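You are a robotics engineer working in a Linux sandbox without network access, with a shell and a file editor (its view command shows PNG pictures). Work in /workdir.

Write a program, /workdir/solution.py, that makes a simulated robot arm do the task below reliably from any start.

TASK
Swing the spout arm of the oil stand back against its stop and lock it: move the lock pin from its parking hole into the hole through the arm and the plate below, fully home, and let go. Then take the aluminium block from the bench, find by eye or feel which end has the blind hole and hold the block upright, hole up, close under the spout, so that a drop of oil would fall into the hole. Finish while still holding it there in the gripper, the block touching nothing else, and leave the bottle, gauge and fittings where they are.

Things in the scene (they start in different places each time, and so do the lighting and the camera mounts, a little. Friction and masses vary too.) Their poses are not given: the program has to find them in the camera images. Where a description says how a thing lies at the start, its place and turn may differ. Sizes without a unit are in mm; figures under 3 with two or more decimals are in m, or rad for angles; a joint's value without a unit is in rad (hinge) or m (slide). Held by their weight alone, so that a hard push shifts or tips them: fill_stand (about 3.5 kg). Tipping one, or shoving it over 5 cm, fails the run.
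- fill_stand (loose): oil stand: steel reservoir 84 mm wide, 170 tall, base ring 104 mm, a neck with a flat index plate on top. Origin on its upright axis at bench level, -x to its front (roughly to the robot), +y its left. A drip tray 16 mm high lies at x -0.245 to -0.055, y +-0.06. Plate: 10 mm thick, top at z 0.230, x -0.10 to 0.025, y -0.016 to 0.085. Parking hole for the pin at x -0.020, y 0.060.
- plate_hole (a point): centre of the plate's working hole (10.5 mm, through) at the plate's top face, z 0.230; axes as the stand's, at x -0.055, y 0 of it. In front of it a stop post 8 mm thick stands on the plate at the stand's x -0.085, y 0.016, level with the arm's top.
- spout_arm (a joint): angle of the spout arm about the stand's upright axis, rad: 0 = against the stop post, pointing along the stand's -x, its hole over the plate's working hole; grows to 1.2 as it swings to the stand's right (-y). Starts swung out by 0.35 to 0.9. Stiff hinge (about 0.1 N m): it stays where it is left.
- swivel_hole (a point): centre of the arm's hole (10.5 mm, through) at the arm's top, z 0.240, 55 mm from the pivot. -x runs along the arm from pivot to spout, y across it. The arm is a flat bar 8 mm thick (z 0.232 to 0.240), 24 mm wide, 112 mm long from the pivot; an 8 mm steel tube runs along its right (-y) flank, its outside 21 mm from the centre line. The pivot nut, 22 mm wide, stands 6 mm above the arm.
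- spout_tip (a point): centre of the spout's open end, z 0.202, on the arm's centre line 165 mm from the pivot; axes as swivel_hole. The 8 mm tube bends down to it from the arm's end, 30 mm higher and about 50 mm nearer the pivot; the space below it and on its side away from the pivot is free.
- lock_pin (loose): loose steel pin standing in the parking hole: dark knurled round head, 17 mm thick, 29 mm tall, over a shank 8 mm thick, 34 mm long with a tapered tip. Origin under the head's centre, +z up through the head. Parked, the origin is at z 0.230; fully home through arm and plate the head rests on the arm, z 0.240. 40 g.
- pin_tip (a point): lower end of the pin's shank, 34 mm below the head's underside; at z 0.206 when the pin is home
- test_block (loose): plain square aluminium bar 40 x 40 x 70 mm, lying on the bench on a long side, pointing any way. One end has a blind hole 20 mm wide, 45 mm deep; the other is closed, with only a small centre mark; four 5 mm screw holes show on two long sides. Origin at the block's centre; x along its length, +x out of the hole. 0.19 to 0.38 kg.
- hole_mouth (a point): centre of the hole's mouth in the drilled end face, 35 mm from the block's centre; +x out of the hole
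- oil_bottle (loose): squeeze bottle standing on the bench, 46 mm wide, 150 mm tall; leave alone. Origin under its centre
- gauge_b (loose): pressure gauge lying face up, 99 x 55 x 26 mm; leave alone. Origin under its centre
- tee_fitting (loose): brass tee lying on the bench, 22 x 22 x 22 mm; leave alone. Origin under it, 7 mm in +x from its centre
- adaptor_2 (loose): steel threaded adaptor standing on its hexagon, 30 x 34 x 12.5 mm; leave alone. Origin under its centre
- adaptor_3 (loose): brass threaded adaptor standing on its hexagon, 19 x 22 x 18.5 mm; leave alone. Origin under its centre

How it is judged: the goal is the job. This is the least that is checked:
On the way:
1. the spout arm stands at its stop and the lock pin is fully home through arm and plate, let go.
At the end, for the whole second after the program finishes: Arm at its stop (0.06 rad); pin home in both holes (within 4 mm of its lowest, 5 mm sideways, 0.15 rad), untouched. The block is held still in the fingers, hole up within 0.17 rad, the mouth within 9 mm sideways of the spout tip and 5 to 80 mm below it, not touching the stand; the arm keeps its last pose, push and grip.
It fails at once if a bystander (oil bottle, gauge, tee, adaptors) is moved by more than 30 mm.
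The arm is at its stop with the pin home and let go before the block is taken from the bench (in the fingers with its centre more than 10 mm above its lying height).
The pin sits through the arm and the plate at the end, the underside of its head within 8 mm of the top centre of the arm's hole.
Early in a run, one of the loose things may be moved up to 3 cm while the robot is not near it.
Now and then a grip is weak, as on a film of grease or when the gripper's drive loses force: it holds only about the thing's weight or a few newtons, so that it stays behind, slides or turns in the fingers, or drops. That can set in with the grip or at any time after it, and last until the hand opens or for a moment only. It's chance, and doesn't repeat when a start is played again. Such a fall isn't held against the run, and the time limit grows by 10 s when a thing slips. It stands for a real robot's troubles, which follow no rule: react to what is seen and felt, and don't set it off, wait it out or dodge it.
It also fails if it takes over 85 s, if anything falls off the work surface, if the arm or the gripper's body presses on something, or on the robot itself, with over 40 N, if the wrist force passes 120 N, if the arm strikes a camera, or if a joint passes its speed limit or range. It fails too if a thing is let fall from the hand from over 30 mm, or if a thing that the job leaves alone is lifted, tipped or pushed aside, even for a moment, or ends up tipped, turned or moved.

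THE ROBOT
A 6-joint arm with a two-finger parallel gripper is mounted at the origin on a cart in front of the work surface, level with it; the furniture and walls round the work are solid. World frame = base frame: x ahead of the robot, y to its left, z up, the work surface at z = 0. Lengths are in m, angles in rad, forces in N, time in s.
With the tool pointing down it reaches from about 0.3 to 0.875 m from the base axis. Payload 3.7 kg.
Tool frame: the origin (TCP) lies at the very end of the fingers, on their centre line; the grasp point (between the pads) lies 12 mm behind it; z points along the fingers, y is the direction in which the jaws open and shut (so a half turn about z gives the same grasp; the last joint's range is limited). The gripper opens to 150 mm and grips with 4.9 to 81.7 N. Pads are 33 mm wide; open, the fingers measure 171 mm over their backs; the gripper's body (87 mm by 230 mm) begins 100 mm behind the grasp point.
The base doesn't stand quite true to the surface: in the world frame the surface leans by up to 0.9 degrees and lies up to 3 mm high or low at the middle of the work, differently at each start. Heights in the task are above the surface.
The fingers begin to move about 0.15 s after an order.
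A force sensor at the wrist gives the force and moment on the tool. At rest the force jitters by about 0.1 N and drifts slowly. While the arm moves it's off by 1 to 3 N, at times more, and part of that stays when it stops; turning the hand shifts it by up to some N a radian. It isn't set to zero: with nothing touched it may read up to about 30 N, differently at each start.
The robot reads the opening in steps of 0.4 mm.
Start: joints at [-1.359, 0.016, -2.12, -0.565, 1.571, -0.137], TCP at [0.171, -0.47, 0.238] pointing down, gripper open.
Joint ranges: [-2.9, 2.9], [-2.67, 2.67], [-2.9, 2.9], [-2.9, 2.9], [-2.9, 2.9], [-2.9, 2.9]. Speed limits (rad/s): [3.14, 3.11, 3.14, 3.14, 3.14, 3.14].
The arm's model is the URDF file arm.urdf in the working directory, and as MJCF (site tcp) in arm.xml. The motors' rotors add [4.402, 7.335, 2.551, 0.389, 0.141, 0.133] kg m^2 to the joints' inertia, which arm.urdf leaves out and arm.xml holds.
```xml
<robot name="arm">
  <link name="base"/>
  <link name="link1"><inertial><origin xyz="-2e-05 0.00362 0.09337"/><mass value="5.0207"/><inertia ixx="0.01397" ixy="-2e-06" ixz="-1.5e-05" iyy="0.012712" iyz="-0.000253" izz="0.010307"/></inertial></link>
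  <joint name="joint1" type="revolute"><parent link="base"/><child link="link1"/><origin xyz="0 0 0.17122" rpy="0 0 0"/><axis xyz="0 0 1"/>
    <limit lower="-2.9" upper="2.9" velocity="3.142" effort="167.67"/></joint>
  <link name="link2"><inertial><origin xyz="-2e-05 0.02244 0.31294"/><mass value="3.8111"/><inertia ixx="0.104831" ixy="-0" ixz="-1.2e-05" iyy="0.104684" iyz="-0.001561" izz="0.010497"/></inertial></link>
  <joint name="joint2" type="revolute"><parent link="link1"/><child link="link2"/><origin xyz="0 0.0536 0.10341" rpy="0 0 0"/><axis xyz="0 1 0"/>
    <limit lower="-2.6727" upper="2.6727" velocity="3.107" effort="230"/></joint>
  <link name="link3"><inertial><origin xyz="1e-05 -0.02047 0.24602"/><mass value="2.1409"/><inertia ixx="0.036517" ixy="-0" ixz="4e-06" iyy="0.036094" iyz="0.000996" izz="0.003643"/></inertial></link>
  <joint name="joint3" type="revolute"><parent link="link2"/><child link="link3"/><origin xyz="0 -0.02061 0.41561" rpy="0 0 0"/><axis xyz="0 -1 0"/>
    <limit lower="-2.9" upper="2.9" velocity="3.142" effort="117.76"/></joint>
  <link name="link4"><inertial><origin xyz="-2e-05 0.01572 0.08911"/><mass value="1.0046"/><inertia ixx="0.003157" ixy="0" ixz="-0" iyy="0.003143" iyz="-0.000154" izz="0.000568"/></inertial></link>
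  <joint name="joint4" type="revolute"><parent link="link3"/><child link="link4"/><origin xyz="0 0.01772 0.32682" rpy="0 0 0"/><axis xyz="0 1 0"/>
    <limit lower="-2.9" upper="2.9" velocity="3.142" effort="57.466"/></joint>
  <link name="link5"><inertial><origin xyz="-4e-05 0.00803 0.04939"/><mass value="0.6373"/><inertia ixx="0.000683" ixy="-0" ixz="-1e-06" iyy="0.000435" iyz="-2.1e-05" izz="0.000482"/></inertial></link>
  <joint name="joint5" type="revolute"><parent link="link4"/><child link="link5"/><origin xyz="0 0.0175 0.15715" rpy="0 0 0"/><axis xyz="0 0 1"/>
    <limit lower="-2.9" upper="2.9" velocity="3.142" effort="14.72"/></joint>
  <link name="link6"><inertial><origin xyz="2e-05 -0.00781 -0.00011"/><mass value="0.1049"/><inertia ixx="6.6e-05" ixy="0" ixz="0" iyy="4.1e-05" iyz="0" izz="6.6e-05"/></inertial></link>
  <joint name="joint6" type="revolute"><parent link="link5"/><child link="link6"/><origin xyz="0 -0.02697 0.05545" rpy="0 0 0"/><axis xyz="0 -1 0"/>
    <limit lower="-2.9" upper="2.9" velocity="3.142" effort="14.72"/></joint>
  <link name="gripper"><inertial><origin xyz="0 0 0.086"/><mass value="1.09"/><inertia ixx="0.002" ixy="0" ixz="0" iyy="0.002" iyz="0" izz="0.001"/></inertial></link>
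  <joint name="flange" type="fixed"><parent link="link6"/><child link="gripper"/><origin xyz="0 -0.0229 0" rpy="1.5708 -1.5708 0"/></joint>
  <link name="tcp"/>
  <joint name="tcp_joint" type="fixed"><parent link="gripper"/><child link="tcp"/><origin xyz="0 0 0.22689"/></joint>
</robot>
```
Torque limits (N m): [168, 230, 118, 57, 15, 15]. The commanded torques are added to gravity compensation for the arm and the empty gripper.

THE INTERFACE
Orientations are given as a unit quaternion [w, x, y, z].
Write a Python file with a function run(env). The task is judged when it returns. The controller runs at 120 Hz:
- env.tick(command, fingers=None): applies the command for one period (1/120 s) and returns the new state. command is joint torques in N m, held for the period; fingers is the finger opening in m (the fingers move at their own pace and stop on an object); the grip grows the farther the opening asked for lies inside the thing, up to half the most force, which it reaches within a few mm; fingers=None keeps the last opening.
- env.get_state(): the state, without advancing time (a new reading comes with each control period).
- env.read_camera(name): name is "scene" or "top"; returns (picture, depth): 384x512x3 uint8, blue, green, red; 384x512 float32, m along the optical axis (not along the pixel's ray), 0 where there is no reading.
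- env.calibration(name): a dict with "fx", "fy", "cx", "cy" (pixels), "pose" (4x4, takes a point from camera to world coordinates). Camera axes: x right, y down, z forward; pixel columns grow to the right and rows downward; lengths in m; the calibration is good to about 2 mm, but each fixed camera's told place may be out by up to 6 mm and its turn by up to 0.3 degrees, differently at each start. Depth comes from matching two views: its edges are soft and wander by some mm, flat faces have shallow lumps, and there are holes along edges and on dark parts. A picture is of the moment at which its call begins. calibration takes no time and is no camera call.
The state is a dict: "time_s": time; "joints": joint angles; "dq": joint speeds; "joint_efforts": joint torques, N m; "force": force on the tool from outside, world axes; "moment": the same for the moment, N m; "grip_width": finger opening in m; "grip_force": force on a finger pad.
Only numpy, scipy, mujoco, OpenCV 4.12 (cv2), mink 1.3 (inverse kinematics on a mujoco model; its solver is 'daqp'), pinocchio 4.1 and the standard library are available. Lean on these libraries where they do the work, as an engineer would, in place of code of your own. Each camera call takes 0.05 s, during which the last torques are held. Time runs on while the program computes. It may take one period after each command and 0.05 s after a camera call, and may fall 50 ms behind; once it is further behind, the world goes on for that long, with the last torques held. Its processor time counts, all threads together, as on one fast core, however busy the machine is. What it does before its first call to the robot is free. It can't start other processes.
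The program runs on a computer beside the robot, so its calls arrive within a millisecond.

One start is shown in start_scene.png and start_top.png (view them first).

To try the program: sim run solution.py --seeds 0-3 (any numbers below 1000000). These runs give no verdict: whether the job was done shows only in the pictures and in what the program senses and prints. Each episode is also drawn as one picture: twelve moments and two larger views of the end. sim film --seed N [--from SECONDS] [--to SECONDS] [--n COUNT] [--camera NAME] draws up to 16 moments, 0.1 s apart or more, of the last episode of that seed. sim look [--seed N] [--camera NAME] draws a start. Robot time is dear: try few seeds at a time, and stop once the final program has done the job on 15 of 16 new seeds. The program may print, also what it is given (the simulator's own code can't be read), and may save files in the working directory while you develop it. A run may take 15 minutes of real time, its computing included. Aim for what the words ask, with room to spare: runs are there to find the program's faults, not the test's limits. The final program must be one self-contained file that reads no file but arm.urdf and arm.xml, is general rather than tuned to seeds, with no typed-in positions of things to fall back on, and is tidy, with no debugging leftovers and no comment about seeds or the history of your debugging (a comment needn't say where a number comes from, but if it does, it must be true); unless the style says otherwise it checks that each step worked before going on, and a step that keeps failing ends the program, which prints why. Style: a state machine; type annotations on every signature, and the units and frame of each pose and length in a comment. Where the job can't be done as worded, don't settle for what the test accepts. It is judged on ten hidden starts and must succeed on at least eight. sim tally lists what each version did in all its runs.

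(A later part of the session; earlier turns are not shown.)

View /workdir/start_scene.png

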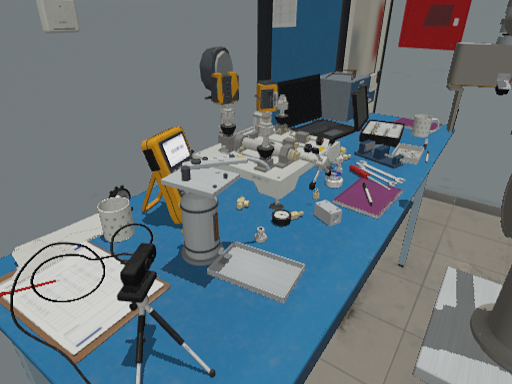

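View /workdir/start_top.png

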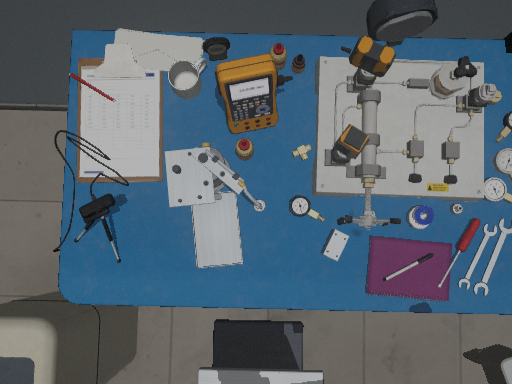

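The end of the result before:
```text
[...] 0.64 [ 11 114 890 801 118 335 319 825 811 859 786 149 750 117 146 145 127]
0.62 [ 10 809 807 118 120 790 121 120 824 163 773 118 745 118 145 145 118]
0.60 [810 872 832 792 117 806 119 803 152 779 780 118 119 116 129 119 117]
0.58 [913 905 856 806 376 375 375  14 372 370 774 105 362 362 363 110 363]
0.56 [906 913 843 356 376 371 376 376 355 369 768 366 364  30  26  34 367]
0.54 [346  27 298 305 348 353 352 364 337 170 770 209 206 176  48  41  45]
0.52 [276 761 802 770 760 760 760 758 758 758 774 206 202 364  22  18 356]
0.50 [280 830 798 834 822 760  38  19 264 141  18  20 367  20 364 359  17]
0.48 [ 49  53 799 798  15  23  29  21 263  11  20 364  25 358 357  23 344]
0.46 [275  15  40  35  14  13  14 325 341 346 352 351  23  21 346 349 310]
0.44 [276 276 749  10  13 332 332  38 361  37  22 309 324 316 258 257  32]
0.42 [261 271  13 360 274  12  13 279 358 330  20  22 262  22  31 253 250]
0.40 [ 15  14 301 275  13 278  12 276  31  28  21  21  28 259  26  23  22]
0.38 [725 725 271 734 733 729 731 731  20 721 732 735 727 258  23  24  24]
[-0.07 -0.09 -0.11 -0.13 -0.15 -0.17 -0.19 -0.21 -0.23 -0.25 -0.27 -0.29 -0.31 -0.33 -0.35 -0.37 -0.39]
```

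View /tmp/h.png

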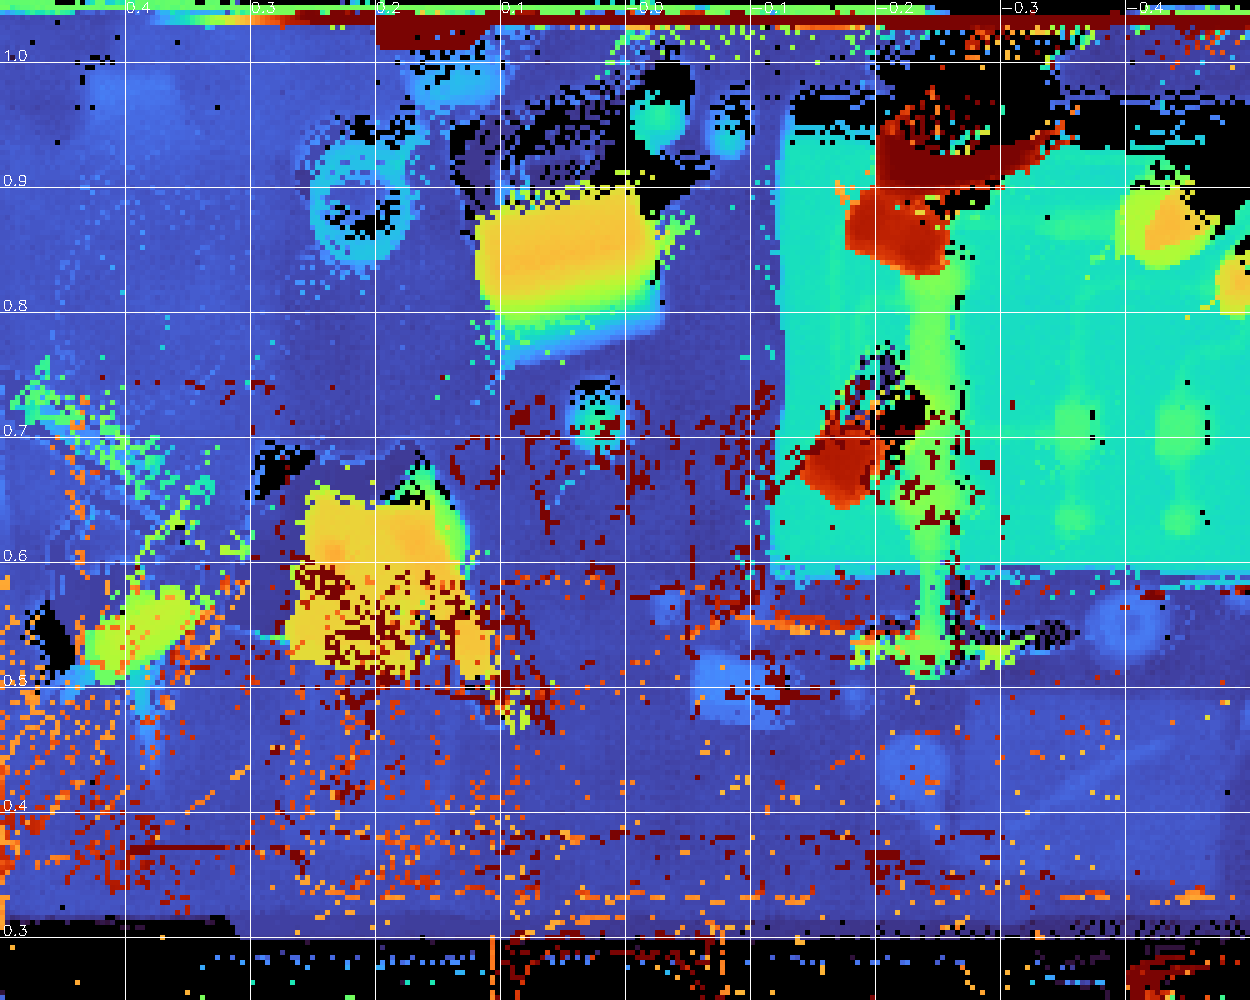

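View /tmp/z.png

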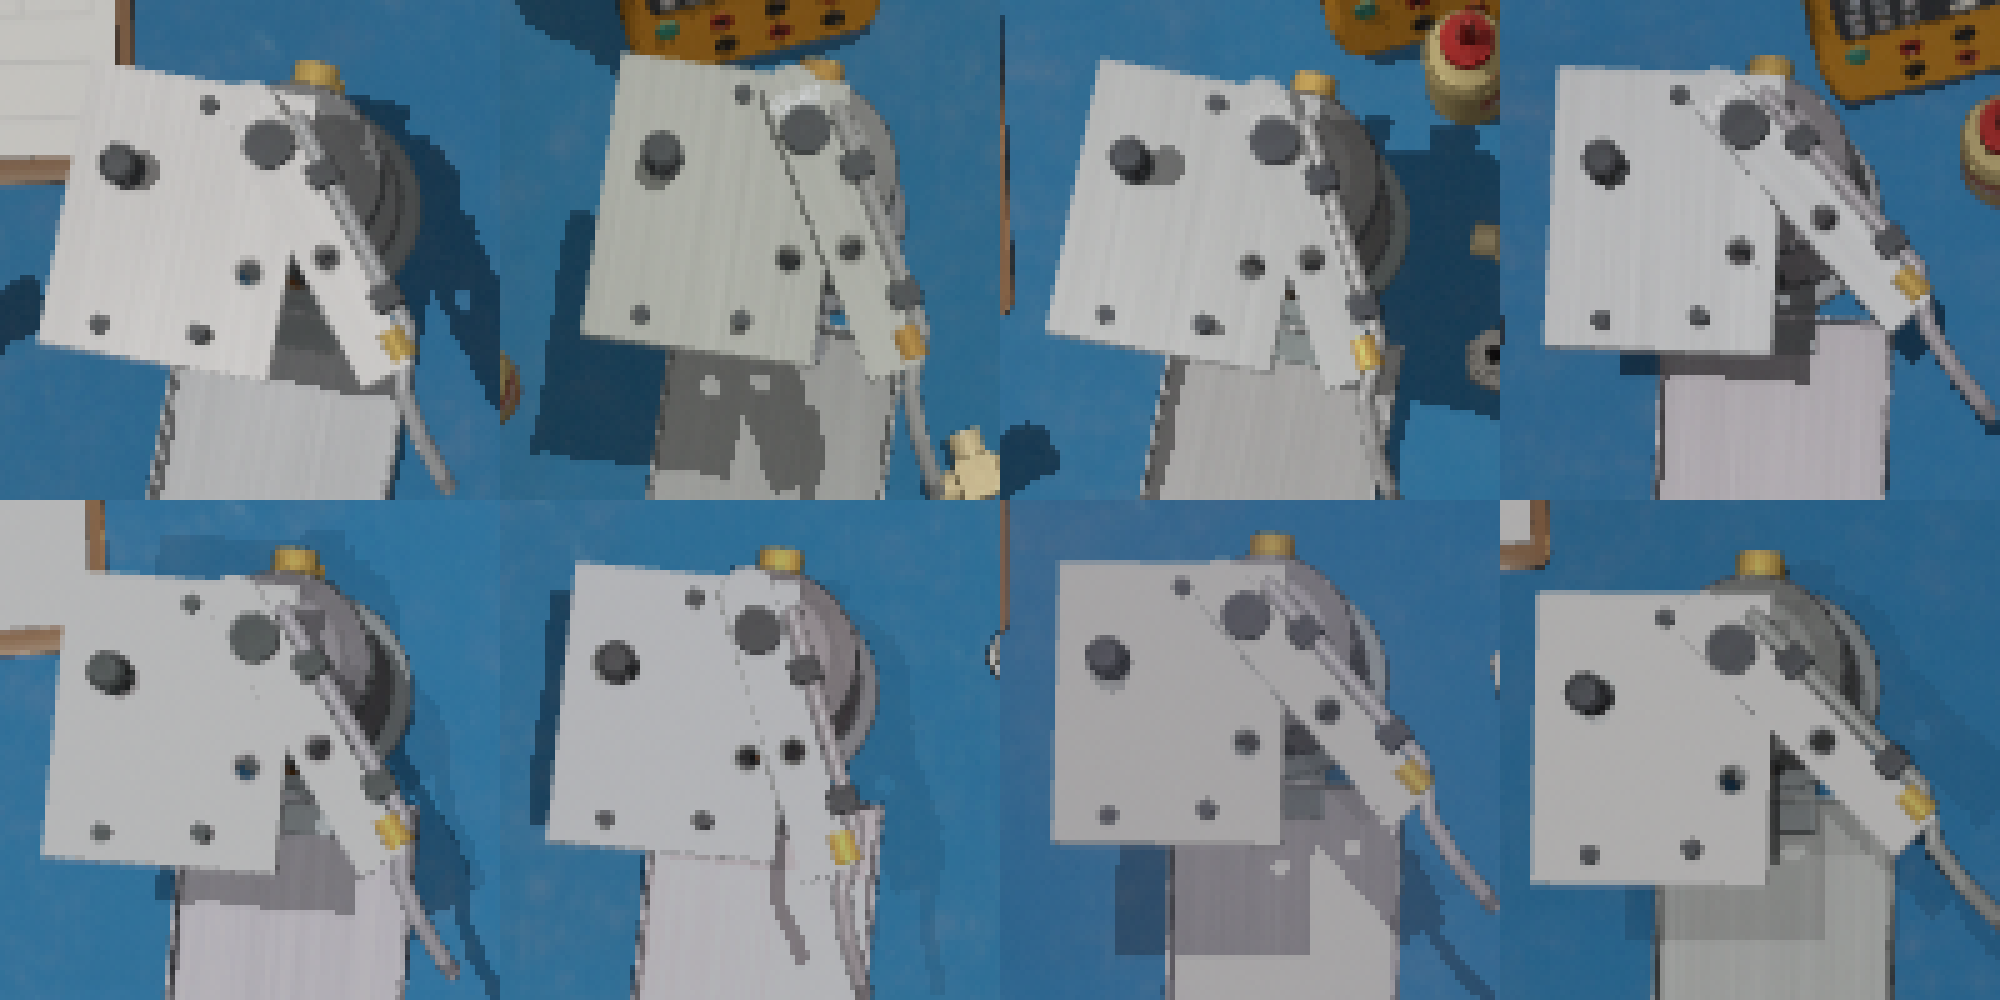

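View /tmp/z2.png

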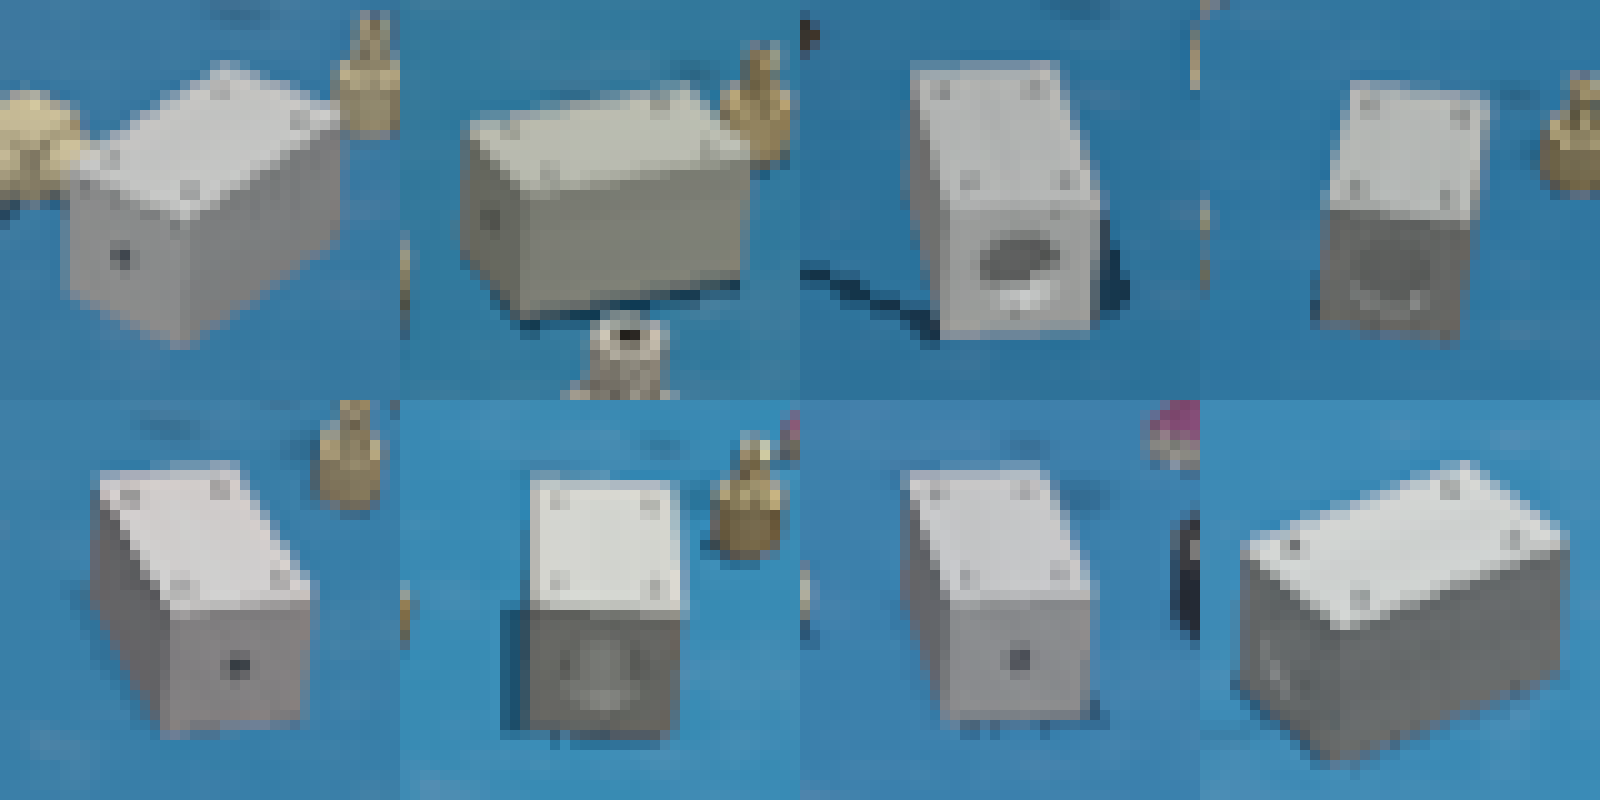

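```bash
cd /workdir; python - <<'E'
import mink,mujoco,inspect,scipy
print(mujoco.__version__,scipy.__version__,[n for n in dir(mink) if n[0].isupper()])
if hasattr(mink,'AxisAlignTask'): print(inspect.getsource(mink.AxisAlignTask)[:4500])
print(inspect.signature(mink.solve_ik))
E
cat > dev/exp1.py <<'E'
import numpy as np, pickle, mujoco, mink, time
from scipy.spatial.transform import Rotation as Ro
m=mujoco.MjModel.from_xml_path('arm.xml'); d=mujoco.MjData(m); m.opt.gravity[:]=0
cfg=mink.Configuration(m); task=mink.FrameTask('tcp','site',1,.3)
def ik(p,yaw,q):
    R=Ro.from_euler('z',yaw).as_matrix()@np.diag([1,-1,-1.]); T=np.eye(4);T[:3,:3]=R;T[:3,3]=p
    cfg.update(q); task.set_target(mink.SE3.from_matrix(T))
    for i in range(60): cfg.integrate_inplace(.5*mink.solve_ik(cfg,[task],1,'daqp',1e-3),1)
    return cfg.q.copy()
seed=np.array([0,0,-2.1,-.5,1.57,0])
Q=[ik([.42,-.25,.40],-.5,seed),ik([.5,.1,.33],0,seed),ik([.5,.1,.33],1.57,seed),ik([.42,.3,.33],.6,seed),ik([.42,.3,.33],-.97,seed)]
Q+=[np.array([.8,.0,-1.9,.5,0,.74]),np.array([.8,.0,-1.9,.5,0,-.83]),ik([.5,.1,.33],0,seed)]
S=[ik([.5,.12,.33],0,seed),ik([.5,.1,.33],0,seed),ik([.5,.1,.31],0,seed),ik([.503,.1,.31],0,seed)]
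def run(env):
    s=env.get_state(); q=np.array(s['joints']); out={'f':[], 'log':[]}
    for n in ('scene','top'): out[n]=env.calibration(n)
    M=np.zeros((6,6)); w=28
    def tick(qd,v,a,f):
        nonlocal s
        d.qpos[:]=s['joints']; d.qvel[:]=v; d.qacc[:]=a; mujoco.mj_inverse(m,d); ff=d.qfrc_inverse.copy()
        fb=np.zeros(6); mujoco.mj_mulM(m,d,fb,w*w*(qd-s['joints'])+1.6*w*(v-s['dq']))
        out['log'].append(dict(s,qd=qd,v=v,ff=ff,fb=fb,f=f)); s=env.tick(ff+fb,f)
    def go(q1,T,f):
        nonlocal q
        for i in range(int(T*120)):
            u=(i+1)/int(T*120); tick(q+(q1-q)*(10*u**3-15*u**4+6*u**5),(q1-q)*30*u*u*(1-u)**2/T,(q1-q)*(60*u-180*u*u+120*u**3)/T/T,f)
        q=q1
    def snap(): out['f'].append(dict({n:[env.read_camera(n) for k in range(2)] for n in ('scene','top')},s=s,s2=env.get_state()))
    snap()
    for q1,f in zip(Q,[0,0.04,0.04,.06,.06,.04,.04,0]):
        s=env.get_state(); go(q1,1.8,f); go(q1,.3,f); snap()
    s=env.get_state()
    for q1 in S: go(q1,1.5,0); go(q1,.4,0)
    pickle.dump(out,open('data/exp1.pkl','wb'))
E
sim run dev/exp1.py --seeds 0
```

```text
3.10.0 1.16.1 ['AxisAlignTask', 'CollisionAvoidanceLimit', 'ComTask', 'Configuration', 'ConfigurationLimit', 'Constraint', 'DampingTask', 'DofFreezingTask', 'EqualityConstraintTask', 'FRAME_TO_ENUM', 'FRAME_TO_JAC_FUNC', 'FRAME_TO_POS_ATTR', 'FRAME_TO_XMAT_ATTR', 'FrameTask', 'FreeJointVelocityLimit', 'IntegrationTimestepNotSet', 'InvalidConstraint', 'InvalidDamping', 'InvalidFrame', 'InvalidGain', 'InvalidKeyframe', 'InvalidMocapBody', 'InvalidTarget', 'KineticEnergyRegularizationTask', 'Limit', 'LimitDefinitionError', 'LookAtTask', 'MatrixLieGroup', 'MinkError', 'NoSolutionFound', 'NotWithinConfigurationLimits', 'Objective', 'PostureTask', 'RelativeFrameTask', 'SE3', 'SO3', 'SUPPORTED_FRAMES', 'TargetNotSet', 'Task', 'TaskDefinitionError', 'UnsupportedFrame', 'VelocityLimit']
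class AxisAlignTask(Task):
    r"""Align a frame's axis with a target direction in the world.

    This is the sibling of :class:`LookAtTask`: look-at points a frame's axis at a
    *point*, while axis-align points it along a *direction* (a surface normal,
    gravity, a machine axis), i.e. a target at infinity. As with look-at, only the
    pointing of the axis is constrained, not the roll about it: the task error and
    Jacobian both have rank two, leaving rotation about the axis free for other
    tasks to use.

    A frame :math:`B` is given a fixed unit *axis* :math:`a` expressed in its own
    coordinates. Denoting the frame rotation in the world by :math:`R` and the
    target direction by the unit vector :math:`t`, the target expressed in the
    frame is :math:`d = R^T t`, and the task error is the misalignment of the axis
    with that direction:

    .. math::

        e(q) = a - R^T t.

    Differentiating with respect to the configuration, using the angular block
    :math:`J_\omega` of the body Jacobian :math:`{}_B J_{WB} = [J_v; J_\omega]`
    returned by :meth:`Configuration.get_frame_jacobian` (expressed in the local
    frame), gives the task Jacobian

    .. math::

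        J(q) = -[R^T t]_\times J_\omega,

    where :math:`[\cdot]_\times` is the skew-symmetric matrix. Because the target
    is a direction rather than a point, only rotation of the frame changes the
    error, so unlike look-at there is no translation term. The skew matrix of a
    non-zero vector has rank two, which is what makes the task rank two.

    The task is degenerate when the axis is anti-aligned with the target
    (:math:`R^T t = -a`); there the Levenberg-Marquardt ``lm_damping`` keeps the
    step bounded.

    Attributes:
        frame_name: Name or id of the frame to control, typically a body, geom or site.
        frame_type: The frame type: ``body``, ``geom`` or ``site``.
        axis: Unit axis in the frame's local coordinates.
        target_dir: Target direction to align with, in the world frame.

    Example:

    .. code-block:: python

        # Keep a tool's local +z axis aligned with the world up direction.
        axis_align_task = AxisAlignTask(
            frame_name="tool",
            frame_type="site",
            axis=(0.0, 0.0, 1.0),
            cost=1.0,
        )
        axis_align_task.set_target(np.array([0.0, 0.0, 1.0]))
    """

    k: int = 3
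    target_dir: np.ndarray | None

    def __init__(
        self,
        frame_name: str | int,
        frame_type: str,
        axis: npt.ArrayLike = (0.0, 0.0, 1.0),
        cost: npt.ArrayLike = 1.0,
        gain: float = 1.0,
        lm_damping: float = 0.0,
    ):
        """Constructor.

        Args:
            frame_name: Name or id of the frame to control.
            frame_type: The frame type: ``body``, ``geom`` or ``site``.
            axis: Axis in the frame's local coordinates. Need not be normalized; it
                is normalized internally. Defaults to the local ``+z`` axis.
            cost: Cost of the axis-align task. A scalar or a vector of shape (1,).
            gain: Task gain in [0, 1] for additional low-pass filtering.
            lm_damping: Levenberg-Marquardt damping for ill-conditioned targets.
        """
        super().__init__(cost=np.zeros((self.k,)), gain=gain, lm_damping=lm_damping)
        self.frame_name = frame_name
        self.frame_type = frame_type
        self.target_dir = None

        self.set_axis(axis)
        self.set_cost(cost)

    def set_axis(self, axis: npt.ArrayLike) -> None:
        """Set the local axis, normalizing to unit length."""
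        axis = np.atleast_1d(np.asarray(axis, dtype=float))
        if axis.shape != (3,):
            raise TaskDefinitionError(
                f"{self.__class__.__name__} axis must have shape (3,) but got "
                f"{axis.shape}"
            )
        norm = np.linalg.norm(axis)
        if norm < get_epsilon(axis.dtype):
            raise TaskDefinitionError(
                f"{self.__class__.__name__} axis must be non-zero"
            )
        self.axis = axis / norm

    def set_cost(self, cost: npt.ArrayLike) -> None:
        """Set the cost of the axis-align task.

        Args:
            cost: A scalar, or a vector of shape (1,). The axis-align error is a
                direction, so a single cost weights all of its coordinates.
        """
        cost = np.atleast_1d(cost)
        if cost.ndim != 1 or cost.shape[0] != 1:
            raise
(configuration: mink.configuration.Configuration, tasks: Sequence[mink.tasks.task.BaseTask], dt: float, solver: str, damping: float = 1e-12, safety_break: bool = False, limits: Optional[Sequence[mink.limits.limit.Limit]] = None, constraints: Optional[Sequence[mink.tasks.task.Task]] = None, **kwargs) -> numpy.ndarray
seed 0: ran (27.7 s, 0.2 s of it while the program computed)
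  peaks (forces smoothed over 0.04 s; joint_speed as a share of its limit): {'wrist_N': 0.83, 'joint_speed': 0.52}
seed 0 drawn, picture: /workdir/pics/film_9_0.png
1 run
```

```bash
cd /workdir; cat > dev/plot.py <<'E'
import numpy as np,cv2
def plot(rows,t,path='/tmp/p.png',W=1700,H=190):
    ims=[]
    for name,y in rows:
        y=np.asarray(y,float).reshape(len(t),-1); im=np.full((H,W,3),255,'u1'); lo,hi=y.min(),y.max()+1e-9
        X=(t-t[0])/(t[-1]-t[0])*(W-1)
        for s in range(int(t[0])+1,int(t[-1])+1):
            x=int((s-t[0])/(t[-1]-t[0])*(W-1)); cv2.line(im,(x,0),(x,H),(230,230,230)); cv2.putText(im,str(s),(x,H-3),0,.35,(90,90,90))
        z=int((hi)/(hi-lo)*(H-10)+5); cv2.line(im,(0,z),(W,z),(200,200,200)) if 0<z<H else 0
        for k in range(y.shape[1]): cv2.polylines(im,[np.c_[X,(hi-y[:,k])/(hi-lo)*(H-10)+5].astype('i4')],False,[(0,0,220),(0,160,0),(220,0,0),(0,160,220),(200,0,200),(0,0,0)][k%6],1)
        cv2.putText(im,f'{name} [{lo:.4g},{hi:.4g}]',(5,15),0,.55,(0,0,0)); im[-1]=0; ims.append(im)
    cv2.imwrite(path,np.vstack(ims))
E
cat > dev/a1.py <<'E'
import pickle,numpy as np,cv2
from plot import plot
o=pickle.load(open('data/exp1.pkl','rb')); L=o['log']; g=lambda k:np.array([l[k] for l in L])
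t=g('time_s')
plot([('err',g('qd')-g('joints')),('dq',g('dq')),('fb123',g('fb')[:,:3]),('fb456',g('fb')[:,3:]),('F',g('force')-g('force')[0]),('M',g('moment')-g('moment')[0]),('w',np.c_[g('grip_width'),g('f')]),('gf',g('grip_force'))],t)
for j in range(6):
    v=g('dq')[:,j]; m=abs(v)>.02; A=np.c_[np.sign(v),v,np.ones(len(v)),g('ff')[:,j]][m]; c=np.linalg.lstsq(A,g('fb')[m,j])[0]; print(j,c.round(2),np.std(A@c-g('fb')[m,j]))
for n in ('top','scene'):
    ims=[f[n][0][0] for f in o['f']]
    cv2.imwrite(f'/tmp/{n}.png',cv2.resize(np.vstack([np.hstack(ims[i:i+3]) for i in (0,3,6)]),None,fx=1.3,fy=1.3))
for f in o['f']: print(((f['s2']['joints']-f['s']['joints'])*1e3).round(2))
E
python dev/a1.py
```

View /tmp/p.png

View /tmp/top.png

View /tmp/scene.png

```text
0 [ 2.26  1.86 -0.01 -0.01] 0.25830778477327815
1 [ 3.91  3.31 -0.02  0.  ] 0.4458554728767411
2 [ 1.53  0.95  0.02 -0.  ] 0.17852313455177385
3 [1.01 0.59 0.   0.03] 0.053036343231057444
4 [0.2  0.14 0.   0.  ] 0.01487259890567516
5 [0.19 0.11 0.   0.01] 0.010791264575493576
[ 0.03  0.02 -0.03  0.01 -0.    0.02]
[-0.    0.02  0.   -0.02  0.    0.01]
[ 0.02 -0.   -0.   -0.01  0.    0.01]
[-0.   -0.01 -0.02 -0.01 -0.   -0.  ]
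[-0.02  0.03 -0.03 -0.01 -0.01 -0.01]
[ 0.02  0.   -0.   -0.    0.    0.02]
[-0.01  0.    0.01 -0.03  0.02  0.01]
[ 0.02  0.01  0.   -0.04  0.01  0.02]
[ 0.02 -0.01  0.02  0.   -0.01  0.  ]
```

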